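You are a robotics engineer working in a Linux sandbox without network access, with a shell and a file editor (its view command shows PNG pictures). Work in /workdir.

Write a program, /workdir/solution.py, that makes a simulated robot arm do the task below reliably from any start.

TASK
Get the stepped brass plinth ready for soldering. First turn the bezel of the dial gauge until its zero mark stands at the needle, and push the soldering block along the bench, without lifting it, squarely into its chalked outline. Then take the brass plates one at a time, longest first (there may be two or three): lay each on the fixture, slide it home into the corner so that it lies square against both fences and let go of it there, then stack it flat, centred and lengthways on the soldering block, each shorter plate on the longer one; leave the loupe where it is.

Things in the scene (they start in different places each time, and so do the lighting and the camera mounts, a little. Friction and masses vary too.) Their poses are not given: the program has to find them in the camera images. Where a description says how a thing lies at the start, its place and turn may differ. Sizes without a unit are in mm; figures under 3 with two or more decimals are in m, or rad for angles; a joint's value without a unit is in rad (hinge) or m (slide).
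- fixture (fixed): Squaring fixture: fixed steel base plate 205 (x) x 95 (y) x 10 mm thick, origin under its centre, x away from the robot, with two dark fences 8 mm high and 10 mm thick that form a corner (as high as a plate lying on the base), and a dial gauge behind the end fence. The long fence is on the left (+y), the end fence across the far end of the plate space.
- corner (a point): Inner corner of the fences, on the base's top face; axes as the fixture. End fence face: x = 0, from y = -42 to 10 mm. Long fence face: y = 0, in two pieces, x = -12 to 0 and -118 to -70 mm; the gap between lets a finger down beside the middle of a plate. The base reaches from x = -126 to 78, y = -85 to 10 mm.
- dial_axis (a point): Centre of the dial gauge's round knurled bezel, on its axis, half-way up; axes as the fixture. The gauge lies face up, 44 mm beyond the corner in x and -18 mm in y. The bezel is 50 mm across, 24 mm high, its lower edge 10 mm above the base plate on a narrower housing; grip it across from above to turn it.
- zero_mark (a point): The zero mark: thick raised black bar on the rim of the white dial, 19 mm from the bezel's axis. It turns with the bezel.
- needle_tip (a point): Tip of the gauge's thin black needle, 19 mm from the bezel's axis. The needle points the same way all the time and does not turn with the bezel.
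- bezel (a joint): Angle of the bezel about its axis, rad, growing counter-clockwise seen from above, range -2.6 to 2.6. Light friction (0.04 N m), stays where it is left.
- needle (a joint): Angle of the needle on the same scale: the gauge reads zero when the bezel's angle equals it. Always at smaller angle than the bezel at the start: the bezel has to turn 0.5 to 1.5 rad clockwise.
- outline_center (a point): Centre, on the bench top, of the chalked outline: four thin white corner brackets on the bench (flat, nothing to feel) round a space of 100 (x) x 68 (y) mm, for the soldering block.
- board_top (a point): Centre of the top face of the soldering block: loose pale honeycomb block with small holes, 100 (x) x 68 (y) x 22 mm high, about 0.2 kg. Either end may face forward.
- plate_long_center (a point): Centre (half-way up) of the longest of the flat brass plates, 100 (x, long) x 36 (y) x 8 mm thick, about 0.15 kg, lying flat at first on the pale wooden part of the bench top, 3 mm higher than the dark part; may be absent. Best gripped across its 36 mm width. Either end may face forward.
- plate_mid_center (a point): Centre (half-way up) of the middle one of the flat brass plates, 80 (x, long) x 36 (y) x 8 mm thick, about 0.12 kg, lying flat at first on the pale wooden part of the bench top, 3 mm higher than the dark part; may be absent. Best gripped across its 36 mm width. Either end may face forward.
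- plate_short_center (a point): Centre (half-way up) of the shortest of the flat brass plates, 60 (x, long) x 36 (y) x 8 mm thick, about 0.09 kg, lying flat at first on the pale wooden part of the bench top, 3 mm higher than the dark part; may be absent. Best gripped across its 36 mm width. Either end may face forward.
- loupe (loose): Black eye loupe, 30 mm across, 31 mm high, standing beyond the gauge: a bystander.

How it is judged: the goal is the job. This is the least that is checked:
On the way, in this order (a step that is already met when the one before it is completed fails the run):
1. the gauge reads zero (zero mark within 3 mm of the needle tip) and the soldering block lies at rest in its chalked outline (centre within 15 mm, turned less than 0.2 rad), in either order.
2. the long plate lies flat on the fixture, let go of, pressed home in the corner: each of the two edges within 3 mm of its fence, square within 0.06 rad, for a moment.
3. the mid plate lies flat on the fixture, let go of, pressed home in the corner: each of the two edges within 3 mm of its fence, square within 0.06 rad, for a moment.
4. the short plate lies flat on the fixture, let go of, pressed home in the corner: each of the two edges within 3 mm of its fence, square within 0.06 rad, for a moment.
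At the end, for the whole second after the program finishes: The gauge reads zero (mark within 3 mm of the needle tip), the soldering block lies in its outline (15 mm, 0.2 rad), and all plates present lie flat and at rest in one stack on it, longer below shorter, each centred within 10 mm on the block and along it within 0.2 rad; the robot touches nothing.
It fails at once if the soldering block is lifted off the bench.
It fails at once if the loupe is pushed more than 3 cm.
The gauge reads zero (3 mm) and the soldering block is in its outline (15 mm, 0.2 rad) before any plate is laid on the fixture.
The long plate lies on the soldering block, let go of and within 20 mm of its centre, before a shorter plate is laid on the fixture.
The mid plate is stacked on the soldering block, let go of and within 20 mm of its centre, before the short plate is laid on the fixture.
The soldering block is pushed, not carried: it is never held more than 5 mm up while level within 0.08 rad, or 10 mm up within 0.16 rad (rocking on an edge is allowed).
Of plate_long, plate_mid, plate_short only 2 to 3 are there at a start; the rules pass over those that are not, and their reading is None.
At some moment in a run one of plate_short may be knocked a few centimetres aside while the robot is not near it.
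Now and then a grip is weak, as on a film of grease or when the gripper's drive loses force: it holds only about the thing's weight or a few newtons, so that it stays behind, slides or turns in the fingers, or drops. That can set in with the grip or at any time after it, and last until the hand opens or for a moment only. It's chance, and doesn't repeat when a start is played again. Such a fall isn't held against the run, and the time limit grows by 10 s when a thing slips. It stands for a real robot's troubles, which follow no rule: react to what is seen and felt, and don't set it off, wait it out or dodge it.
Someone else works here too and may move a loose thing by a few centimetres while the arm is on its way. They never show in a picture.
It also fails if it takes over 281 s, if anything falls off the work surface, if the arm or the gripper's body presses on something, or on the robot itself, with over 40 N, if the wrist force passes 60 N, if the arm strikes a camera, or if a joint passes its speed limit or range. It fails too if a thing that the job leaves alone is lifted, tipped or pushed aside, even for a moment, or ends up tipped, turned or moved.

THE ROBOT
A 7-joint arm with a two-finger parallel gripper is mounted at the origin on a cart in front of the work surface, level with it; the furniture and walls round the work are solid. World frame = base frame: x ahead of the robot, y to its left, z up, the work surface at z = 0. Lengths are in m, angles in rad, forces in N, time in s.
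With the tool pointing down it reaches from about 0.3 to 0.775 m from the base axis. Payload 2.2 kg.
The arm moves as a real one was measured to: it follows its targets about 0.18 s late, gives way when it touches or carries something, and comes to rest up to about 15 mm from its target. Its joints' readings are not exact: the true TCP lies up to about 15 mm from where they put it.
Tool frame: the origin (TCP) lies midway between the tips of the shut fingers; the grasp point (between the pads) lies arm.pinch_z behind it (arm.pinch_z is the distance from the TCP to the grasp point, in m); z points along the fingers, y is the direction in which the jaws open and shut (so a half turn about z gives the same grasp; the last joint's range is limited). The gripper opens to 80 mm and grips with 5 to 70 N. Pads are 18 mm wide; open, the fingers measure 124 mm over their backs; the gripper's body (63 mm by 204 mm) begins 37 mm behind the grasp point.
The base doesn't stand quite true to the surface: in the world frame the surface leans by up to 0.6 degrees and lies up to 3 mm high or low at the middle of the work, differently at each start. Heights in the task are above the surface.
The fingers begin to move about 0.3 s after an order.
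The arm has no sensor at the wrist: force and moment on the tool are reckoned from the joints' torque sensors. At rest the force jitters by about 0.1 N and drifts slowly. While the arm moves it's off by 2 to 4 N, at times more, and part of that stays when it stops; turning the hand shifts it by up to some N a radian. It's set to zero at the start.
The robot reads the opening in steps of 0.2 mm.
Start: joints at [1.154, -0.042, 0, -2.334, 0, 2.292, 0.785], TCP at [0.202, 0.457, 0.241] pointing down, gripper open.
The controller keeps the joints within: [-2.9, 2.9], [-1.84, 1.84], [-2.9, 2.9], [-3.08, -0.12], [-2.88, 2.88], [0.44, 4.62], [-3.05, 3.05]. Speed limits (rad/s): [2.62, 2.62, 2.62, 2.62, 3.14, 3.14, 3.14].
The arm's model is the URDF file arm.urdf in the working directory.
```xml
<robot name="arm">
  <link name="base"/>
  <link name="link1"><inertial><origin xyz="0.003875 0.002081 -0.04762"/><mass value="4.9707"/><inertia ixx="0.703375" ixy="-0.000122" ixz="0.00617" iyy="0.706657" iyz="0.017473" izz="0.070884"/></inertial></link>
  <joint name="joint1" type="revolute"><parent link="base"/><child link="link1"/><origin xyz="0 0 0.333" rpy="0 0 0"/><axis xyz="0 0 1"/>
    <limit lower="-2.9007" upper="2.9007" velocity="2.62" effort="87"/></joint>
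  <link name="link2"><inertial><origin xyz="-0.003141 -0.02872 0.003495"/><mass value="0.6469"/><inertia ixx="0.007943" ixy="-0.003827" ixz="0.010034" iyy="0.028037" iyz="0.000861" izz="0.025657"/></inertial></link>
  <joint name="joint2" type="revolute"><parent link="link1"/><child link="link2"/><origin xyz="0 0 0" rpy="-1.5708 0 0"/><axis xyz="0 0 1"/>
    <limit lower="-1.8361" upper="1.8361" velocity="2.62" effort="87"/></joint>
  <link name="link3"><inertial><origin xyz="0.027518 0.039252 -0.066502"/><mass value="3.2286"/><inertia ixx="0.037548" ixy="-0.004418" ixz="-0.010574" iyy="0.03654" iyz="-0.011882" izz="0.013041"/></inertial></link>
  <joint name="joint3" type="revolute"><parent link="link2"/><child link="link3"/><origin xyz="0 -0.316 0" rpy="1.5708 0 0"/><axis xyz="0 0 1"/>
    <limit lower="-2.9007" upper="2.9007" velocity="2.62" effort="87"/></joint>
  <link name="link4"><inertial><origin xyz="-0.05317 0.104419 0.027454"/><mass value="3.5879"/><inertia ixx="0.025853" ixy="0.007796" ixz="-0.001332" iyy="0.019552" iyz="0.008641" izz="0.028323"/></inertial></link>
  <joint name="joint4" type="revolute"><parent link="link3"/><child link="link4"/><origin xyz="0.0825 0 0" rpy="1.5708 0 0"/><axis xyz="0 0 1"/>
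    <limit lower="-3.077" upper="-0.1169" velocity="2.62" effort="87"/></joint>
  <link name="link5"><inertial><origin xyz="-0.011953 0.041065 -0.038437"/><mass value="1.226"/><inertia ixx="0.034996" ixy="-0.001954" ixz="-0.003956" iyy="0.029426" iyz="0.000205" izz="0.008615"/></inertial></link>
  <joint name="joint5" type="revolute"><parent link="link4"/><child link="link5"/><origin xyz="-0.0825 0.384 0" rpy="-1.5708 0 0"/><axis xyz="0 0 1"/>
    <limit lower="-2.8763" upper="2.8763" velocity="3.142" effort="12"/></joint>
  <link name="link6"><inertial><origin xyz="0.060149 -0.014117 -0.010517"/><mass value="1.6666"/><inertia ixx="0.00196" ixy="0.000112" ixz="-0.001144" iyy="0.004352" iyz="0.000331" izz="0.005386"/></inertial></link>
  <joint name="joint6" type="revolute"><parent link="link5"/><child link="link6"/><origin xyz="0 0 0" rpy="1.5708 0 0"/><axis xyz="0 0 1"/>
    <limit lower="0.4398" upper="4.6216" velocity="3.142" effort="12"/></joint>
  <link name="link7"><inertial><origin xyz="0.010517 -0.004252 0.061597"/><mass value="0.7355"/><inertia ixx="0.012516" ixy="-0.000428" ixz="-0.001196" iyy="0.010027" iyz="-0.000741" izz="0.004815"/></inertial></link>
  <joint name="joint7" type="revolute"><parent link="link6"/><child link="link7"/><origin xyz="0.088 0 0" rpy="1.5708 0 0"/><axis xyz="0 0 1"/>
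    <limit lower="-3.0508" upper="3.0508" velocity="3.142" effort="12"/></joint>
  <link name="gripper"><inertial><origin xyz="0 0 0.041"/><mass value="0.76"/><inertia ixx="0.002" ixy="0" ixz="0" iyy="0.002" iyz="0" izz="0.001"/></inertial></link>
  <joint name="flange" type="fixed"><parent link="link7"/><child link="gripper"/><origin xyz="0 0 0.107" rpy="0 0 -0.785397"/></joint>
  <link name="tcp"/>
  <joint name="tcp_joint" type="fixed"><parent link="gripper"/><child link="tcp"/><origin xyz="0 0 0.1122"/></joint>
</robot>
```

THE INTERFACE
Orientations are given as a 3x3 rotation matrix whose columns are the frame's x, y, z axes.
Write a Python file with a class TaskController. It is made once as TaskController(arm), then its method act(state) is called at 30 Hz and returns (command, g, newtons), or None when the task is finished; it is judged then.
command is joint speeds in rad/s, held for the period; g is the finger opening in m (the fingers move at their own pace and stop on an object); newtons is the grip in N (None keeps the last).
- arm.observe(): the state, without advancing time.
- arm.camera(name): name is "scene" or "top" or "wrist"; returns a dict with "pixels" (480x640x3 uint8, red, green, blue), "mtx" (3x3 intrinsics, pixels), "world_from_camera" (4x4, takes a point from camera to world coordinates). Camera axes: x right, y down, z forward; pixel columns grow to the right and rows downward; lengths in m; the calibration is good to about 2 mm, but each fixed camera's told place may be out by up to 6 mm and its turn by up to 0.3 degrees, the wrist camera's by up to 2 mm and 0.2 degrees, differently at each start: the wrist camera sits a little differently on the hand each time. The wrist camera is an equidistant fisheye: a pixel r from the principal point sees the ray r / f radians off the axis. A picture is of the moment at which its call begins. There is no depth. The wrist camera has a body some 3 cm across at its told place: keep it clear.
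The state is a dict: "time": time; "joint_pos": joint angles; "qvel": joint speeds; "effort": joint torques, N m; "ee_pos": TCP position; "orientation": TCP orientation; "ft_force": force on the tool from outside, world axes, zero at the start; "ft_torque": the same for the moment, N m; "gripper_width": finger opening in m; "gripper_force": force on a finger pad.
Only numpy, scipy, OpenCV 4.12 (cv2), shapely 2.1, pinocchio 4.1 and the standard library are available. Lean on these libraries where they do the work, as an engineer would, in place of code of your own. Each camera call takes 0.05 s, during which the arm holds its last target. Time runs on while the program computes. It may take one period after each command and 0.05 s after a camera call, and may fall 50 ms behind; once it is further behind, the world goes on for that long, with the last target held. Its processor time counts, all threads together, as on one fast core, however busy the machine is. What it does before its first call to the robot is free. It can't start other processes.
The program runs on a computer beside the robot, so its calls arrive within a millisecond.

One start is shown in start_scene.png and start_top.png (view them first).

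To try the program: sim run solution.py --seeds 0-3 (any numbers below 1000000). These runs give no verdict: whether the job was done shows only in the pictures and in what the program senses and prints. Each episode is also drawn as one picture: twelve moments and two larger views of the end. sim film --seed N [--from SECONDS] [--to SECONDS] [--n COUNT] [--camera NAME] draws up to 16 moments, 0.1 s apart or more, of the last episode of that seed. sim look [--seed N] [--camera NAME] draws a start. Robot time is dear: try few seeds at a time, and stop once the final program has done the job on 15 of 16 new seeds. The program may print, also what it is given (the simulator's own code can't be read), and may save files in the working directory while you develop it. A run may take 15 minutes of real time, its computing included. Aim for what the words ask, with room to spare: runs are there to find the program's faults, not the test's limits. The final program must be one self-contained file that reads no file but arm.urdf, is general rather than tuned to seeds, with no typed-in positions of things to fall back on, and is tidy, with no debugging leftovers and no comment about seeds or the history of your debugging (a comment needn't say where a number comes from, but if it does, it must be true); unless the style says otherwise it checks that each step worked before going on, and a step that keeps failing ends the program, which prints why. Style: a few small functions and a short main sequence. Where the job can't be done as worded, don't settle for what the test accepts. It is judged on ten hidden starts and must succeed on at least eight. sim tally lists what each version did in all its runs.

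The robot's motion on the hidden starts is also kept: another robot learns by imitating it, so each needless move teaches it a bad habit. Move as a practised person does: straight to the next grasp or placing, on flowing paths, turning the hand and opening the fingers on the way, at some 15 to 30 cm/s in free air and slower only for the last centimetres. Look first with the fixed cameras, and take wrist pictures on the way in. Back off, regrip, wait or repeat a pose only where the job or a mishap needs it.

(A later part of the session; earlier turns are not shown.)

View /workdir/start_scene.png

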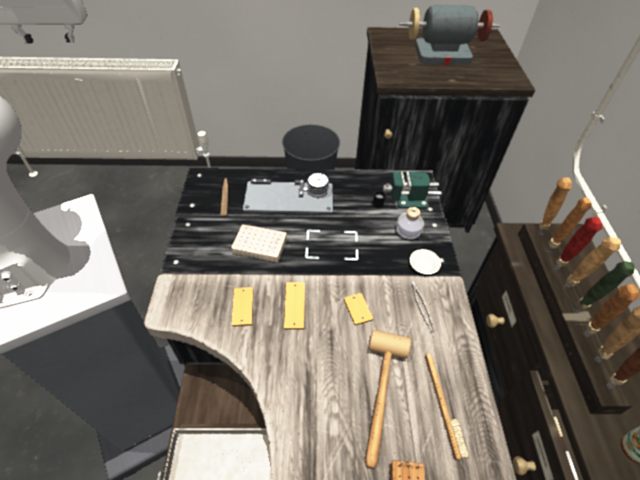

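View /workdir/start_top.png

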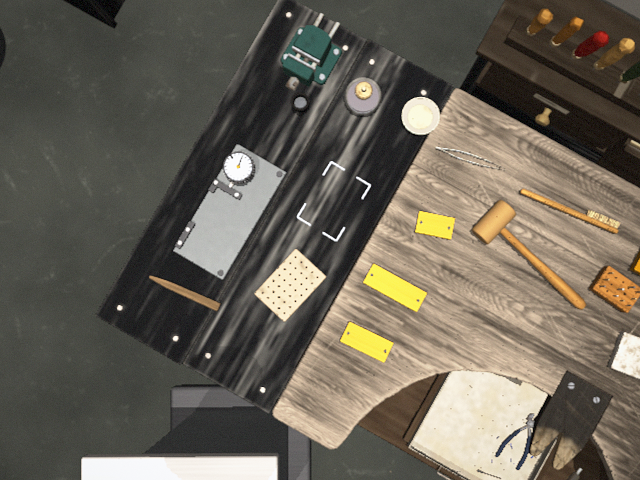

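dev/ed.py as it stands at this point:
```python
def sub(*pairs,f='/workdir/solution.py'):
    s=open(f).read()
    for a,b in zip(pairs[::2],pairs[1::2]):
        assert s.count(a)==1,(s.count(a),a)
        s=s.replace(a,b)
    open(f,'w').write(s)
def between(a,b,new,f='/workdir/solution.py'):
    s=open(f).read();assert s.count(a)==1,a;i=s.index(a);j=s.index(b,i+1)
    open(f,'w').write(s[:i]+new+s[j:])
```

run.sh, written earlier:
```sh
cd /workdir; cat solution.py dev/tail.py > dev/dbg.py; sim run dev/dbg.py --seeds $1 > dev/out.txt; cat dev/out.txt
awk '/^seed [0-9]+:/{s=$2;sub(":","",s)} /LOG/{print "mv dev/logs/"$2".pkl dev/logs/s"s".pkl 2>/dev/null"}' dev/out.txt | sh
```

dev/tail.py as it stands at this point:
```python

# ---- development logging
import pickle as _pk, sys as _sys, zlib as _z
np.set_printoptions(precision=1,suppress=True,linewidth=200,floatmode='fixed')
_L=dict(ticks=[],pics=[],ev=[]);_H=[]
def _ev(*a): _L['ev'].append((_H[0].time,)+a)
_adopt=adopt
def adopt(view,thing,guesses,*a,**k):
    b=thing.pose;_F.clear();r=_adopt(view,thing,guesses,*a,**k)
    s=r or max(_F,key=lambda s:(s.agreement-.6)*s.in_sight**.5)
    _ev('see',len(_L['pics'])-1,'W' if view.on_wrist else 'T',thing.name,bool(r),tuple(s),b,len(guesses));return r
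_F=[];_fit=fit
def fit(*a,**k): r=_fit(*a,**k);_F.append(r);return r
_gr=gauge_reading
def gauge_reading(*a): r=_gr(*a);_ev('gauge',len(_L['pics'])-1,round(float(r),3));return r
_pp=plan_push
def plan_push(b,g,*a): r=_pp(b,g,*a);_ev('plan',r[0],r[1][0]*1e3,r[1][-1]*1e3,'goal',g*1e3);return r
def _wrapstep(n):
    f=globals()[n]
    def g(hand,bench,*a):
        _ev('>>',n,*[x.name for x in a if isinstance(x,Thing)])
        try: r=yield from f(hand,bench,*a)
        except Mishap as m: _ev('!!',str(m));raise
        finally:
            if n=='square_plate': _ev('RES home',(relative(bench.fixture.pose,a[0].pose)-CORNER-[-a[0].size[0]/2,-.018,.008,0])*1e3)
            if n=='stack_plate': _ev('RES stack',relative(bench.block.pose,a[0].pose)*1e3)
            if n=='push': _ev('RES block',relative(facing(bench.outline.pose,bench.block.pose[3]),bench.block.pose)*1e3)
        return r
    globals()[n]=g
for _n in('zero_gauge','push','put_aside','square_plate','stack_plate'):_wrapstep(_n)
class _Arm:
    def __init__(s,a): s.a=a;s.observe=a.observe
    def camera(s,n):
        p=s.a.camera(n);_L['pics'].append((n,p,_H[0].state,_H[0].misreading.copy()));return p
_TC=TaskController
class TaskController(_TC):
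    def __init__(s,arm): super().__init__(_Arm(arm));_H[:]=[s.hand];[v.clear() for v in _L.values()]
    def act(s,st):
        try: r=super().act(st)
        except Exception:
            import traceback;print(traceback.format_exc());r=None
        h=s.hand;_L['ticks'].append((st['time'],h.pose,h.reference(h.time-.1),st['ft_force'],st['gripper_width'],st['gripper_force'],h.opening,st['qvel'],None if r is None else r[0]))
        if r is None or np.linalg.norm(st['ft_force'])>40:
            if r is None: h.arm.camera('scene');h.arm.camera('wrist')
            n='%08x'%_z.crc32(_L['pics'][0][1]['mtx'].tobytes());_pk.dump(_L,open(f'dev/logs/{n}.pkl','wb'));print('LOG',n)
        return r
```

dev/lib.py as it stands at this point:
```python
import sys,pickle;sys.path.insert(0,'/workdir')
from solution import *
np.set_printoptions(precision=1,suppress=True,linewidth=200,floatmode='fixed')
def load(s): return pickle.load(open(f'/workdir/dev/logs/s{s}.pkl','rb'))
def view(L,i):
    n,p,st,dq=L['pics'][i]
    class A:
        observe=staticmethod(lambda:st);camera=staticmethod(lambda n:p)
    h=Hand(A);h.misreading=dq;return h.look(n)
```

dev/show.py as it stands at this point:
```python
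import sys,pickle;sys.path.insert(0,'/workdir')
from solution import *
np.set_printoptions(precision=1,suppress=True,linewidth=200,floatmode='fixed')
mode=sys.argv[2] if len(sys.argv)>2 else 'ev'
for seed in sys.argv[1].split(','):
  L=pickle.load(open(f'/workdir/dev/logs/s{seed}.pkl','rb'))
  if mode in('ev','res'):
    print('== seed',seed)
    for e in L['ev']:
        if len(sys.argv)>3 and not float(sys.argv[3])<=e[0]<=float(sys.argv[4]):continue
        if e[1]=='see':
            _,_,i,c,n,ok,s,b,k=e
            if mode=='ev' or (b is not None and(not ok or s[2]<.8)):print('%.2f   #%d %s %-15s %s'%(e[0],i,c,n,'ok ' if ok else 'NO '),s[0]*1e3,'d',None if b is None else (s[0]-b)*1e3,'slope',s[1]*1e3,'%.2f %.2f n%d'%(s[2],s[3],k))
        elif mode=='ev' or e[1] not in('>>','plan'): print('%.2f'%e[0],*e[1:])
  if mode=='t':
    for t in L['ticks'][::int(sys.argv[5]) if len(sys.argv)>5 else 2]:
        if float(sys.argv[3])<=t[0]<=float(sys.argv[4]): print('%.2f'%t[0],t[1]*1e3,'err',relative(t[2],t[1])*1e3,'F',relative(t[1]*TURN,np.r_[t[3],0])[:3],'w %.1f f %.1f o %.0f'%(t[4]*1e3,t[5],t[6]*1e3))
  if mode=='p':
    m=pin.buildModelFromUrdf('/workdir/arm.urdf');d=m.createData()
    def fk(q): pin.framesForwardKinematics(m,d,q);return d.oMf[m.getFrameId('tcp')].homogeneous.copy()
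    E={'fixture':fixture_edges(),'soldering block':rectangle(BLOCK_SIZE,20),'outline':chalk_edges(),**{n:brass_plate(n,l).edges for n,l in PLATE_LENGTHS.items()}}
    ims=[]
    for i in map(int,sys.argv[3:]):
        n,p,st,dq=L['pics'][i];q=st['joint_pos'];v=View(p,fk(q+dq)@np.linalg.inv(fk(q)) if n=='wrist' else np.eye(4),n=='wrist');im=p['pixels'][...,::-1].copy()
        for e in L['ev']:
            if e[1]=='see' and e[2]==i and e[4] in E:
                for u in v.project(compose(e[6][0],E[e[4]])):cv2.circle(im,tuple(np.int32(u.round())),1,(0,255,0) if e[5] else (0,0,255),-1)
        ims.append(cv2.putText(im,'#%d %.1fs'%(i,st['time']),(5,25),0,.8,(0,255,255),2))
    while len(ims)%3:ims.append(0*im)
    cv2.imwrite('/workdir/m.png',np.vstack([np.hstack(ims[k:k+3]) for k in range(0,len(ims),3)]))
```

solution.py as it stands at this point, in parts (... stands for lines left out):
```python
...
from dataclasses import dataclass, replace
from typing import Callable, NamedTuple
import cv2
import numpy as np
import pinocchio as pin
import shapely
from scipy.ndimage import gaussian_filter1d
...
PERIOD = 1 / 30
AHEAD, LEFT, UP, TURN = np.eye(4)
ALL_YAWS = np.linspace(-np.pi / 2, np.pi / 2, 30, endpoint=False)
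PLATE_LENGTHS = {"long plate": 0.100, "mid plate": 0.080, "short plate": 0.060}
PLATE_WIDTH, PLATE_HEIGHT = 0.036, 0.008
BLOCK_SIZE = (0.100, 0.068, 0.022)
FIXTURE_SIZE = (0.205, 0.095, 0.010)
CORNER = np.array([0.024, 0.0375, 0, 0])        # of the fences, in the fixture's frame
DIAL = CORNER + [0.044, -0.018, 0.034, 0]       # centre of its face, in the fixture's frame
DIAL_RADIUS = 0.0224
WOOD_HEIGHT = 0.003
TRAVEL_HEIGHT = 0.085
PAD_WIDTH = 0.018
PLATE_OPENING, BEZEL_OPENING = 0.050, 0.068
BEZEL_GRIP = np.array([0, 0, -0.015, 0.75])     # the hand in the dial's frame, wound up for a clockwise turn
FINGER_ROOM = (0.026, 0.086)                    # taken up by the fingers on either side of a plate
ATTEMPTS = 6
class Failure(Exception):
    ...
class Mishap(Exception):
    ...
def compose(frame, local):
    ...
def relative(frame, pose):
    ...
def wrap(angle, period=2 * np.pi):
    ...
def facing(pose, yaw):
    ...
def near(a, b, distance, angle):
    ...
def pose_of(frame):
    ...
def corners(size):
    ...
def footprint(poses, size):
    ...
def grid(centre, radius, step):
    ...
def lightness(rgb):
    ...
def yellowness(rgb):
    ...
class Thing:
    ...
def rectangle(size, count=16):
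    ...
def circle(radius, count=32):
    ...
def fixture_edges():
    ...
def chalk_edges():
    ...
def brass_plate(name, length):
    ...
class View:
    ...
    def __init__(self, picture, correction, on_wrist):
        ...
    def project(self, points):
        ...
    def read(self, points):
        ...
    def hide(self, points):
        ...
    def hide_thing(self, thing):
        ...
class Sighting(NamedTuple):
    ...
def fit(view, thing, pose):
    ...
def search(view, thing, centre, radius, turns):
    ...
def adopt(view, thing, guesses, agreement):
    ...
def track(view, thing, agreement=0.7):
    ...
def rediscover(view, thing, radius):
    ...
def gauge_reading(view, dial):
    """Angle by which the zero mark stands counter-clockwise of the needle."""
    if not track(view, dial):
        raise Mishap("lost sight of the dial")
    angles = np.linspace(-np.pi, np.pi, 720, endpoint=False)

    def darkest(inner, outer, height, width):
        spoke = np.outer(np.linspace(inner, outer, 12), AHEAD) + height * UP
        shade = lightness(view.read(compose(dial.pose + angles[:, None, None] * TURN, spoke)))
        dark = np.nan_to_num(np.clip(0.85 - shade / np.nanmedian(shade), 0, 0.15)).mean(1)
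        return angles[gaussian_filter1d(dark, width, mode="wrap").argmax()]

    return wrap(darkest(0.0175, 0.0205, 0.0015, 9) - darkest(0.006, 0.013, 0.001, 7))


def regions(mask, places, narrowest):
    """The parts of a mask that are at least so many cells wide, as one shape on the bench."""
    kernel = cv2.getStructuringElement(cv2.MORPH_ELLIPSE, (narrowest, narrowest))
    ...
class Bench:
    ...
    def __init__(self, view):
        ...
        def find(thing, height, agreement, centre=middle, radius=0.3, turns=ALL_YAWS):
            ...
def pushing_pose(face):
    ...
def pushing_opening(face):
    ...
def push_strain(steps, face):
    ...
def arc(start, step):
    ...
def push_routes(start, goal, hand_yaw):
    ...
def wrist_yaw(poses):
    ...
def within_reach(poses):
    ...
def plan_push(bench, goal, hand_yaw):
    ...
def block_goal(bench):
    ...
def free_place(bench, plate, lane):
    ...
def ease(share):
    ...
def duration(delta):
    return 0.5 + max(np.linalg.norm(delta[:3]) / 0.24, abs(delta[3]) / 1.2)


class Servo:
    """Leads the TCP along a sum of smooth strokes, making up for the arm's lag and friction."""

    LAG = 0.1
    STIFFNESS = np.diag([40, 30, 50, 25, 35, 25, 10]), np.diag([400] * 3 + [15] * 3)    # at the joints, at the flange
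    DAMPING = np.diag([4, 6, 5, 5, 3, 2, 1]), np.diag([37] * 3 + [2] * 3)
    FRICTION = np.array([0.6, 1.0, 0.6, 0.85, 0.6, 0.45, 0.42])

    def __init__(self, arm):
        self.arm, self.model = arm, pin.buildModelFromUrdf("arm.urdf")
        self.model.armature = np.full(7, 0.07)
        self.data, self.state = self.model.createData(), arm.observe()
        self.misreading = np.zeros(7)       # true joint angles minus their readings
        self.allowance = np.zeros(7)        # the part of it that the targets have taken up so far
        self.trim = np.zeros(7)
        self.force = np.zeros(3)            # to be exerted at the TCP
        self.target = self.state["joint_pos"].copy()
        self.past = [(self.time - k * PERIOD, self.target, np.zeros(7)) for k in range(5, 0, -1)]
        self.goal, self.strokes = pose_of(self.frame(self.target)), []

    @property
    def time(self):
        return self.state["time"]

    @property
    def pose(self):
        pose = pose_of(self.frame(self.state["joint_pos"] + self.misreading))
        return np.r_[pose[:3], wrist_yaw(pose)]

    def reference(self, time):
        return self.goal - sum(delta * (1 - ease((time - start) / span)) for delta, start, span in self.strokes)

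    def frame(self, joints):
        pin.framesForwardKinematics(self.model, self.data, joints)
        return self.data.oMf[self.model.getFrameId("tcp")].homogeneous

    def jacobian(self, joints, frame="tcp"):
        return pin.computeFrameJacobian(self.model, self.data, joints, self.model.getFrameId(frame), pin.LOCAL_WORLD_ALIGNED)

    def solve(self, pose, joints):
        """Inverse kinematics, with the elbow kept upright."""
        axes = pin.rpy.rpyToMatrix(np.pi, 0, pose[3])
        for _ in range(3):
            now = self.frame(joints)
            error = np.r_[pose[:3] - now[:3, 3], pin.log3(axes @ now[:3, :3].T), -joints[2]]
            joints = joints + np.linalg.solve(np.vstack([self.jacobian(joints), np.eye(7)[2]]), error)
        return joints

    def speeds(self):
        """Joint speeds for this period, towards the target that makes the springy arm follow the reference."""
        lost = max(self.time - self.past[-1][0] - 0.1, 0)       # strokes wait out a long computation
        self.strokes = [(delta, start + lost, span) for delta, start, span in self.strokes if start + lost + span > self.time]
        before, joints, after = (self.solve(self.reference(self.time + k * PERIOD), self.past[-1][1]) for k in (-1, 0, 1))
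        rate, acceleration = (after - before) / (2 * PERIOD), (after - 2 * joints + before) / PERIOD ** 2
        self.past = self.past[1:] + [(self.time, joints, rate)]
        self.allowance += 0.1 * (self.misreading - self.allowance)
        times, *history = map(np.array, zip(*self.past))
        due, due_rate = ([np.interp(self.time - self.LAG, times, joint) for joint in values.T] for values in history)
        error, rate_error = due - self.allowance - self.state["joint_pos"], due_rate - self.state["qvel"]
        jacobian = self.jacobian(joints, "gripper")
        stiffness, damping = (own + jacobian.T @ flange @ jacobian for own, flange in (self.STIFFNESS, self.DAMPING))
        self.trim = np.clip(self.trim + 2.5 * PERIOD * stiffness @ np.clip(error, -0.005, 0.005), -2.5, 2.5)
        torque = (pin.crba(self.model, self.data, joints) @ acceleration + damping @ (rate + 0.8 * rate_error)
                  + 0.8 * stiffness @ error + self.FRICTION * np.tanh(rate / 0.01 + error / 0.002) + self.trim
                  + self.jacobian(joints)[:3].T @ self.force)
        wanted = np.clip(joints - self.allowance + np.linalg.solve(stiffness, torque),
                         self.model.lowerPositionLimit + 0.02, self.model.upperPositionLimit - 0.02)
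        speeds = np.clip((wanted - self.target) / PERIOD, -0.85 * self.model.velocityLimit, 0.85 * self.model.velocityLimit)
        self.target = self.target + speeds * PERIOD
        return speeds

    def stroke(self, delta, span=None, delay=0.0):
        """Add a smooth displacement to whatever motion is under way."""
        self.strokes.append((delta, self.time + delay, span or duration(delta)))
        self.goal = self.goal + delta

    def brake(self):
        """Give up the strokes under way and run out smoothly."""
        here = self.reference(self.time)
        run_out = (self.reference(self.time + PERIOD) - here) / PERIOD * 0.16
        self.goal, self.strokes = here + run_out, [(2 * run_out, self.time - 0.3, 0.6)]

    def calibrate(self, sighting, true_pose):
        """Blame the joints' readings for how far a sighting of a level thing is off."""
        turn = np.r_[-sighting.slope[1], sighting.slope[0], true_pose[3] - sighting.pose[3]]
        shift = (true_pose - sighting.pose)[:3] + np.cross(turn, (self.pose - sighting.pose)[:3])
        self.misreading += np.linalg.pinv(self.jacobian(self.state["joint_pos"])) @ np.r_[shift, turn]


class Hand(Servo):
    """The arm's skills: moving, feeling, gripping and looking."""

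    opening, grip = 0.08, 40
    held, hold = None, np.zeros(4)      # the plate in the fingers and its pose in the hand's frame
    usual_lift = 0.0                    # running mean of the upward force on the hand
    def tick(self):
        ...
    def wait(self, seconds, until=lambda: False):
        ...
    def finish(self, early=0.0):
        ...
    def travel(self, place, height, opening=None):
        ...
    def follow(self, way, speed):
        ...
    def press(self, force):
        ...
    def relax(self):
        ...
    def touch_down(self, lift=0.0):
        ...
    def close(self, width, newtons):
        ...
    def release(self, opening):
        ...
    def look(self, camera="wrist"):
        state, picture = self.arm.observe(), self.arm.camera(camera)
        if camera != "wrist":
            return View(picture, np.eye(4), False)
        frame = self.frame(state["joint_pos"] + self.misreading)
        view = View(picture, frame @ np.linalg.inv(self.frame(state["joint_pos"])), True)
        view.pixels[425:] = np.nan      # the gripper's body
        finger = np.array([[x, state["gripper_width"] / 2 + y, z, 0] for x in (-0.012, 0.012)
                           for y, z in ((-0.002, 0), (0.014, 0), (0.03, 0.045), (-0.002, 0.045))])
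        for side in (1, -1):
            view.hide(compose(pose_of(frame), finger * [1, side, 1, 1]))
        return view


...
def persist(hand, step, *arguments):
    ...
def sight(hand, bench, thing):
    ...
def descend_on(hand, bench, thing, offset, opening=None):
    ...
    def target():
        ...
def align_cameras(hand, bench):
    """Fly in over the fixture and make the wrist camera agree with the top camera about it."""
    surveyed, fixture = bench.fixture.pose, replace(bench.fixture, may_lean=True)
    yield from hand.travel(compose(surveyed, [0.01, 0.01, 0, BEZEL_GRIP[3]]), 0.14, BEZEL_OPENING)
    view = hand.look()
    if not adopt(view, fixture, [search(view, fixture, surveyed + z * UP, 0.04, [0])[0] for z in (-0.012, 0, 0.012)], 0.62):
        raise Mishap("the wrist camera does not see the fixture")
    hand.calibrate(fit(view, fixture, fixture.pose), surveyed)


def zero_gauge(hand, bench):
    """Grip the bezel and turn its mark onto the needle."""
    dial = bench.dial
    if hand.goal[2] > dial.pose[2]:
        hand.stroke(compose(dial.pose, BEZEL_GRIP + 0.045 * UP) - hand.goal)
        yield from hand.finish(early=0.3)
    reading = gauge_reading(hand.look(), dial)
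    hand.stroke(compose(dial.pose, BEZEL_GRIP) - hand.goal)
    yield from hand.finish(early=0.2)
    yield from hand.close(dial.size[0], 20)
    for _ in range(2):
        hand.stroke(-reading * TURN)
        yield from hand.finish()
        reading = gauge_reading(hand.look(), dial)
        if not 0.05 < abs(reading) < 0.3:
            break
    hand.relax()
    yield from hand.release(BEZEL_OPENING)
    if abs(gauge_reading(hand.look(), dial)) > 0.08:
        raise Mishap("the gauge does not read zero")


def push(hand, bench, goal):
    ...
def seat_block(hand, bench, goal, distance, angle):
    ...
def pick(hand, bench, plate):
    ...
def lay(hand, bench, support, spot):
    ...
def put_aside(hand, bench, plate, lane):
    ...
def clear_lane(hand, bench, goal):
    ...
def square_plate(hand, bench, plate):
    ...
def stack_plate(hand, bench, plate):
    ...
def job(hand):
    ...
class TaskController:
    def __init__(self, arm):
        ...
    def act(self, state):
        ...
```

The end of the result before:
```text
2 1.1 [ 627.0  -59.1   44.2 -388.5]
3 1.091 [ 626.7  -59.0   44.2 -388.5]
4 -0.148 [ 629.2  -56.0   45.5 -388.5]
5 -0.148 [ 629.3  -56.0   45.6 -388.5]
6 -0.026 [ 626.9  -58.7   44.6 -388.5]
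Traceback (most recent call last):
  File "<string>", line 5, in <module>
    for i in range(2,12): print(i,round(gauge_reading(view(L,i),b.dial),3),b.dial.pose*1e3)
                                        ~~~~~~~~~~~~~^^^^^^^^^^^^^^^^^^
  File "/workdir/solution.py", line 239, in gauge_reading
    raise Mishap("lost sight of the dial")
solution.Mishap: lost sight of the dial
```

```bash
cd /workdir; python3 -c "
import sys;sys.path.insert(0,'dev')
from lib import *
L=load(1);b=Bench(view(L,0));gauge_reading(view(L,3),b.dial);I=[]
for i in (3,4,5,6,10,11):
    v=view(L,i);im=np.nan_to_num(v.read(grid(b.dial.pose,.03,.0001)),nan=0).astype('u1')[::-1,:,::-1].copy();cv2.circle(im,(300,300),224,(0,255,0));cv2.circle(im,(300,300),3,(0,255,0));I.append(im);print(fit(v,b.dial,b.dial.pose)[2:],(fit(v,b.dial,b.dial.pose).pose-b.dial.pose)*1e3)
cv2.imwrite('m.png',np.vstack([np.hstack(I[:3]),np.hstack(I[3:])]))"
```

View /workdir/m.png

```text
(np.float64(0.96875), np.float64(1.0)) [-0.0  0.0  0.0 -0.0]
(np.float64(0.9333333333333333), np.float64(0.46875)) [2.5 2.9 1.3 0.0]
(np.float64(0.9444444444444444), np.float64(0.5625)) [2.6 2.9 1.4 0.0]
(np.float64(0.96875), np.float64(1.0)) [0.2 0.2 0.4 0.0]
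(np.float64(0.9333333333333333), np.float64(0.46875)) [-0.0 -0.0  1.0  0.0]
(np.float64(0.9473684210526315), np.float64(0.59375)) [ 0.1 -0.1  1.2 -0.0]
```

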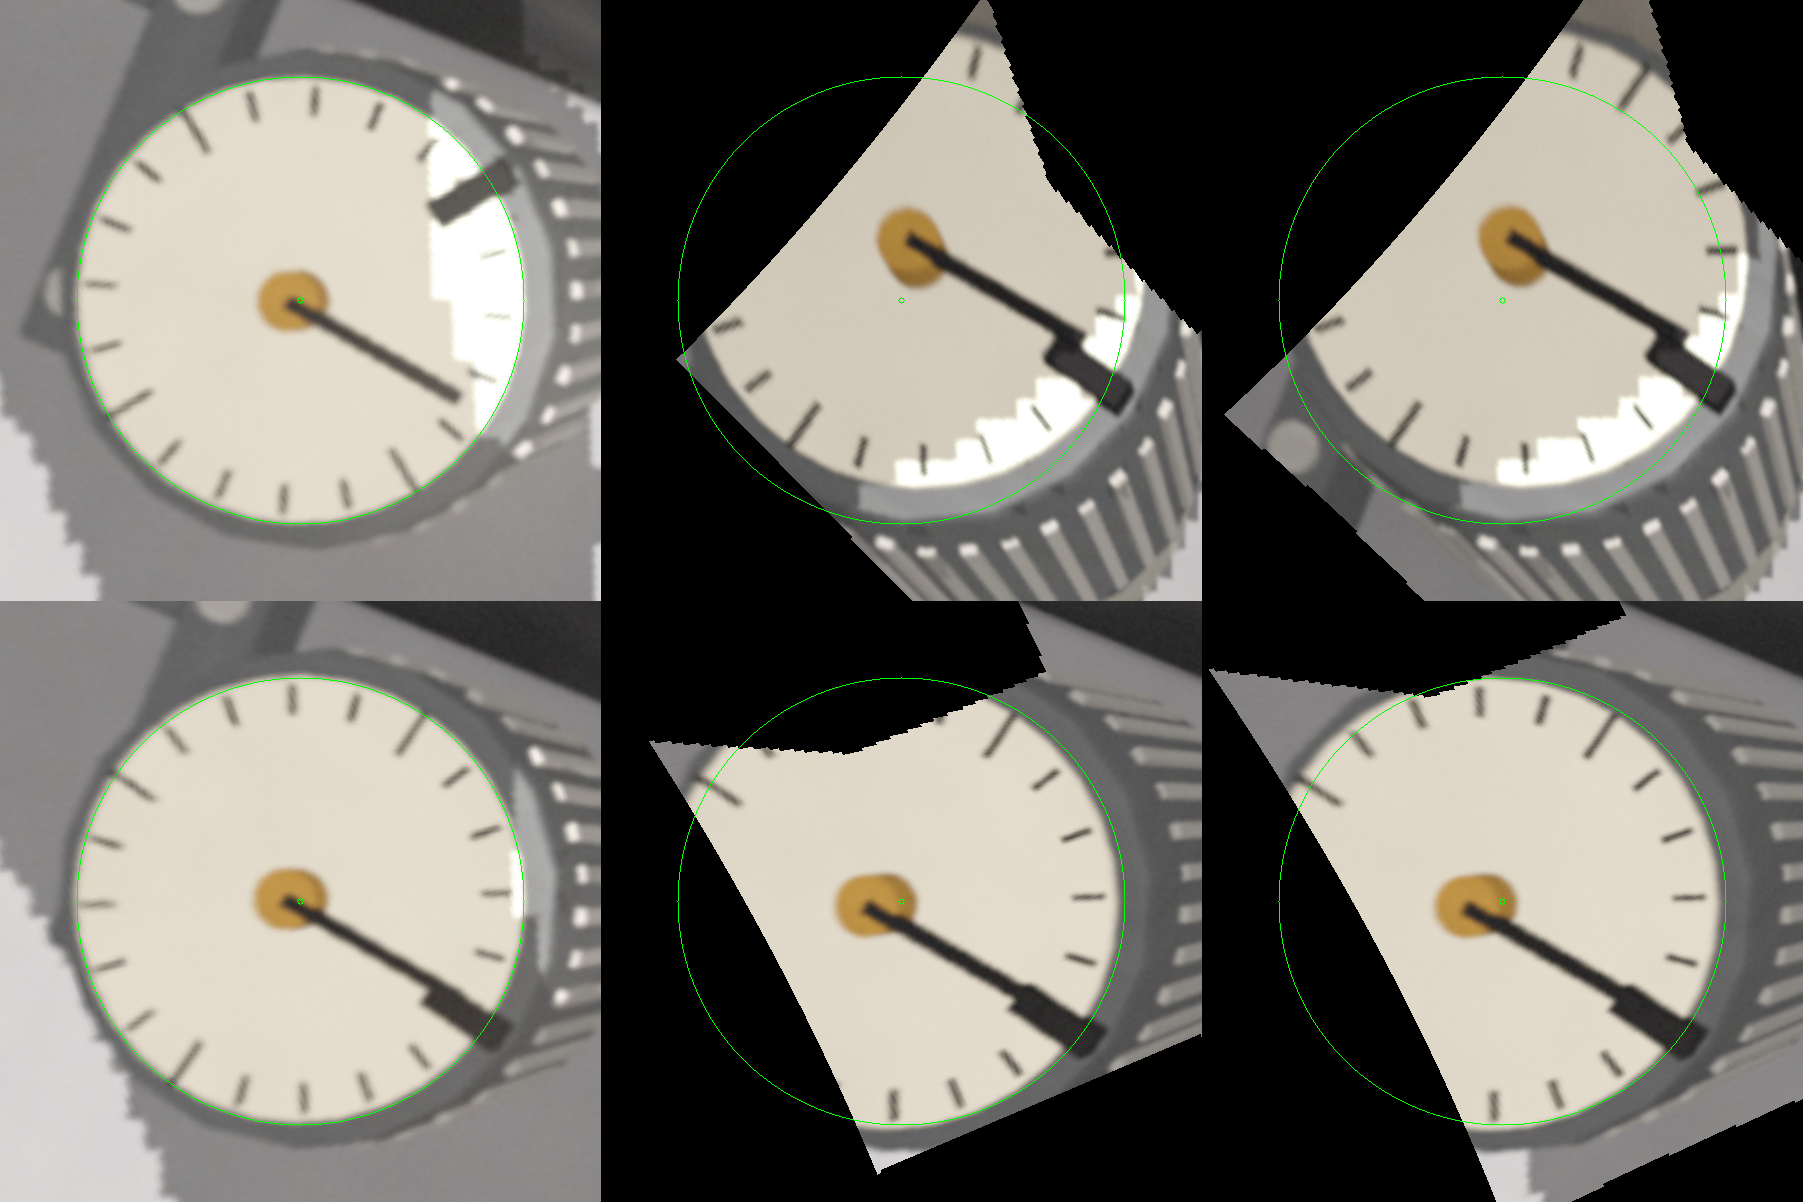

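```bash
cd /workdir/dev && python3 - <<'E'
from ed import *
sub('darkest(0.006, 0.013, 0.001, 7)','darkest(0.006, 0.013, 0.0025, 7)',
'''    for _ in range(2):
        hand.stroke(-reading * TURN)
        yield from hand.finish()
        reading = gauge_reading(hand.look(), dial)
''','''    for _ in range(2):
        axis, yaw = dial.pose, hand.pose[3]
        hand.stroke(-reading * TURN)
        yield from hand.finish()
        reading = gauge_reading(hand.look(), dial)
        hand.calibrate_camera(dial.pose - axis, yaw)
''',
'    def calibrate(self, sighting','    def calibrate_joints(self, sighting','hand.calibrate(','hand.calibrate_joints(',
'    def look(','''    def calibrate_camera(self, drift, old_yaw):
        """Blame the wrist camera's mount for how far a fixed thing seemed to drift while the hand turned."""
        before, after = np.exp(1j * old_yaw), np.exp(1j * self.pose[3])
        if abs(after - before) > 0.4 and not self.mount_error:
            self.mount_error = complex(*drift[:2]) / (after - before)
            shift = self.mount_error * before       # this much was wrongly blamed on the joints
            self.misreading += np.linalg.pinv(self.jacobian(self.state["joint_pos"]))[:, :2] @ [shift.real, shift.imag]

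    def look(''',
'    usual_lift = 0.0 ','    mount_error = 0j                    # of the wrist camera, ahead + 1j * left\n    usual_lift = 0.0 ',
'        view.pixels[425:]','        view.eye -= frame[:3, :2] @ [self.mount_error.real, -self.mount_error.imag]\n        view.pixels[425:]')
sub('_H[0].misreading.copy()))','(_H[0].misreading.copy(),_H[0].mount_error)))','_H[0].state,','s.st,','s.observe=a.observe','s.st=None\n    def observe(s): s.st=s.a.observe();return s.st',
"            if n=='push':","            if n=='zero_gauge': _ev('RES mount',np.round(hand.mount_error*1e3,1))\n            if n=='push':",f='tail.py')
sub('h.misreading=dq;','h.misreading,h.mount_error=dq if len(dq)==2 else (dq,0j);',f='lib.py')
sub("v=View(p,fk(q+dq)@np.linalg.inv(fk(q)) if n=='wrist' else np.eye(4),n=='wrist')","v=__import__('lib').view(L,i)","E={'fixture'","E={'dial':circle(DIAL_RADIUS),'fixture'",f='show.py')
E
cd ..; python3 -c "
import sys;sys.path.insert(0,'dev')
from lib import *
L=load(1);b=Bench(view(L,0))
for i in (2,3,4,5,6,8,10,11): print(i,round(gauge_reading(view(L,i),b.dial),3),b.dial.pose*1e3)"; sh dev/run.sh 1; python3 dev/show.py 1 ev 1 99
```

```text
2 1.047 [ 627.0  -59.1   44.2 -388.5]
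3 1.038 [ 626.7  -59.0   44.2 -388.5]
4 -0.052 [ 629.2  -56.0   45.5 -388.5]
5 -0.061 [ 629.3  -56.0   45.6 -388.5]
6 -0.079 [ 626.9  -58.7   44.6 -388.5]
8 -0.079 [ 626.9  -59.0   44.5 -388.5]
10 -0.07 [ 626.6  -59.0   45.2 -388.5]
11 -0.07 [ 626.7  -59.1   45.3 -388.5]
seed 1: ran (32.32 s, 0.62 s of it while the program computed)
  peaks (forces smoothed over 0.04 s; joint_speed as a share of its limit): {'wrist_N': 16.45, 'joint_speed': 0.62}
  printed:
    20.1 s: the long plate does not lie home in the corner
    22.3 s: the long plate does not lie home in the corner
    24.4 s: the long plate does not lie home in the corner
    26.6 s: the long plate does not lie home in the corner
    28.7 s: the long plate does not lie home in the corner
    30.8 s: the long plate does not lie home in the corner
    Stopped: gave up after 6 attempts: the long plate does not lie home in the corner
    LOG bd5222cc
seed 1 drawn, picture: /workdir/pics/film_4_1.png
1 run
== seed 1
3.40   #1 W fixture         ok  [ 569.1  -64.4   16.3 -374.4] d [ 12.2 -12.7   6.3  14.1] slope [ 17.4 -19.0] 0.93 1.00 n3
3.40 >> zero_gauge
3.98   #2 W dial            ok  [ 627.1  -59.4   43.4 -388.5] d [-0.1 -0.0 -0.6  0.0] slope [-0.1 -0.1] 0.97 1.00 n2
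3.98 gauge 2 1.047
6.43   #3 W dial            ok  [ 628.6  -56.0   44.6 -388.5] d [ 1.4  3.4  1.2 -0.0] slope [-0.0 -0.0] 1.00 0.41 n2
6.43 gauge 3 0.026
7.02   #4 W dial            ok  [ 627.5  -59.6   45.4 -388.5] d [-1.1 -3.6  0.8  0.0] slope [0.0 0.3] 1.00 0.47 n2
7.02 gauge 4 0.026
7.02 RES mount (-3.6+0.9j)
7.02 >> push
7.02 plan 0 [ 445.7 -168.3   22.0 -347.2] [ 562.4 -249.9   22.0 -637.8] goal [ 562.4 -249.9   22.0 -637.8]
8.60   #5 W soldering block ok  [ 444.6 -168.7   21.3 -352.0] d [-1.0 -0.4 -0.7 -4.8] slope [-0.4 -0.3] 1.00 1.00 n2
8.98   #6 W soldering block ok  [ 444.5 -168.4   21.7 -353.2] d [-0.1  0.3  0.4 -1.2] slope [ 0.2 -0.1] 1.00 0.74 n2
12.00   #7 W soldering block ok  [ 564.3 -249.5   23.5 -638.4] d [ 1.9  0.4  1.7 -0.6] slope [ 0.2 -0.3] 0.98 0.59 n2
12.00 RES block [ 1.2  1.4 23.5 -0.6]
12.00 >> square_plate long plate
13.88   #8 W long plate      ok  [ 423.5 -356.6   11.8  979.4] d [2.6 2.1 0.8 0.6] slope [ -4.0 -11.2] 0.93 0.97 n2
14.27   #9 W long plate      ok  [ 423.7 -356.4   12.8  979.1] d [ 0.2  0.2  1.0 -0.3] slope [ 4.8 -8.4] 0.93 1.00 n2
17.52   #10 W long plate      ok  [ 526.0  -43.2   90.3 -319.6] d [-0.1  0.7  0.4 -3.8] slope [18.1 14.4] 0.97 0.43 n2
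17.52   #10 W fixture         ok  [ 557.0  -53.1   10.2 -388.7] d [ 0.1 -1.4  0.2 -0.3] slope [-0.3 -0.7] 0.96 0.51 n2
17.87   #11 W long plate      ok  [ 531.7  -27.5   78.3 -397.3] d [ 0.3  0.0  0.2 -9.0] slope [16.6 -1.1] 0.97 0.43 n2
17.87   #11 W fixture         ok  [ 556.8  -53.4   10.0 -388.5] d [-0.3 -0.3 -0.2  0.2] slope [-0.3 -0.5] 0.92 0.52 n2
20.15   #12 W long plate      ok  [ 537.3  -24.2   19.5 -390.7] d [-2.7  0.4  0.3 -0.8] slope [-10.3  -2.5] 0.90 0.54 n2
20.15   #13 W fixture         ok  [ 557.0  -53.3   11.4 -386.8] d [0.3 0.0 1.5 1.7] slope [ 1.2 -0.3] 1.00 0.36 n2
20.15 !! the long plate does not lie home in the corner
20.15 RES home [-3.3 -0.0  0.0 -3.9]
20.15 >> square_plate long plate
22.28   #14 W long plate      ok  [ 537.4  -24.2   19.2 -389.9] d [-0.3  0.3 -0.5 -0.7] slope [-3.9 -3.7] 0.90 0.54 n2
22.28   #15 W fixture         ok  [ 557.0  -53.4   11.4 -384.7] d [-0.0 -0.1 -0.0  2.1] slope [ 0.8 -0.1] 1.00 0.36 n2
22.28 !! the long plate does not lie home in the corner
22.28 RES home [-3.2  0.2 -0.2 -5.2]
22.28 >> square_plate long plate
24.42   #16 W long plate      ok  [ 537.4  -24.1   19.4 -389.9] d [-0.4  0.4 -0.1 -3.0] slope [-6.2 -5.1] 0.90 0.54 n2
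24.42   #17 W fixture         ok  [ 557.0  -53.3   11.4 -385.7] d [ 0.0  0.1  0.0 -1.0] slope [ 1.2 -0.3] 1.00 0.36 n2
24.42 !! the long plate does not lie home in the corner
24.42 RES home [-3.2  0.2 -0.0 -4.2]
24.42 >> square_plate long plate
26.55   #18 W long plate      ok  [ 537.4  -24.1   19.4 -388.9] d [-0.4  0.3 -0.3 -2.9] slope [-6.8 -7.4] 0.90 0.54 n2
26.55   #19 W fixture         ok  [ 557.0  -53.3   11.5 -386.9] d [-0.0  0.1  0.1 -1.3] slope [ 1.0 -0.3] 1.00 0.36 n2
26.55 !! the long plate does not lie home in the corner
26.55 RES home [-3.2  0.1 -0.1 -1.9]
26.55 >> square_plate long plate
28.68   #20 W long plate      ok  [ 537.3  -24.1   19.5 -390.7] d [-0.4  0.4 -0.3 -4.6] slope [-6.6 -4.8] 0.90 0.54 n2
28.68   #21 W fixture         ok  [ 557.0  -53.3   11.4 -386.4] d [ 0.0 -0.1 -0.1  0.5] slope [ 1.2 -0.4] 1.00 0.36 n2
28.68 !! the long plate does not lie home in the corner
28.68 RES home [-3.3  0.2  0.0 -4.3]
28.68 >> square_plate long plate
30.82   #22 W long plate      ok  [ 537.4  -24.2   19.7 -388.6] d [-0.3  0.3 -0.1 -2.3] slope [ -6.8 -10.7] 0.90 0.54 n2
30.82   #23 W fixture         ok  [ 557.0  -53.3   11.5 -386.1] d [-0.0  0.0  0.0  0.3] slope [ 1.1 -0.3] 1.00 0.37 n2
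30.82 !! the long plate does not lie home in the corner
30.82 RES home [-3.1  0.1  0.2 -2.4]
```

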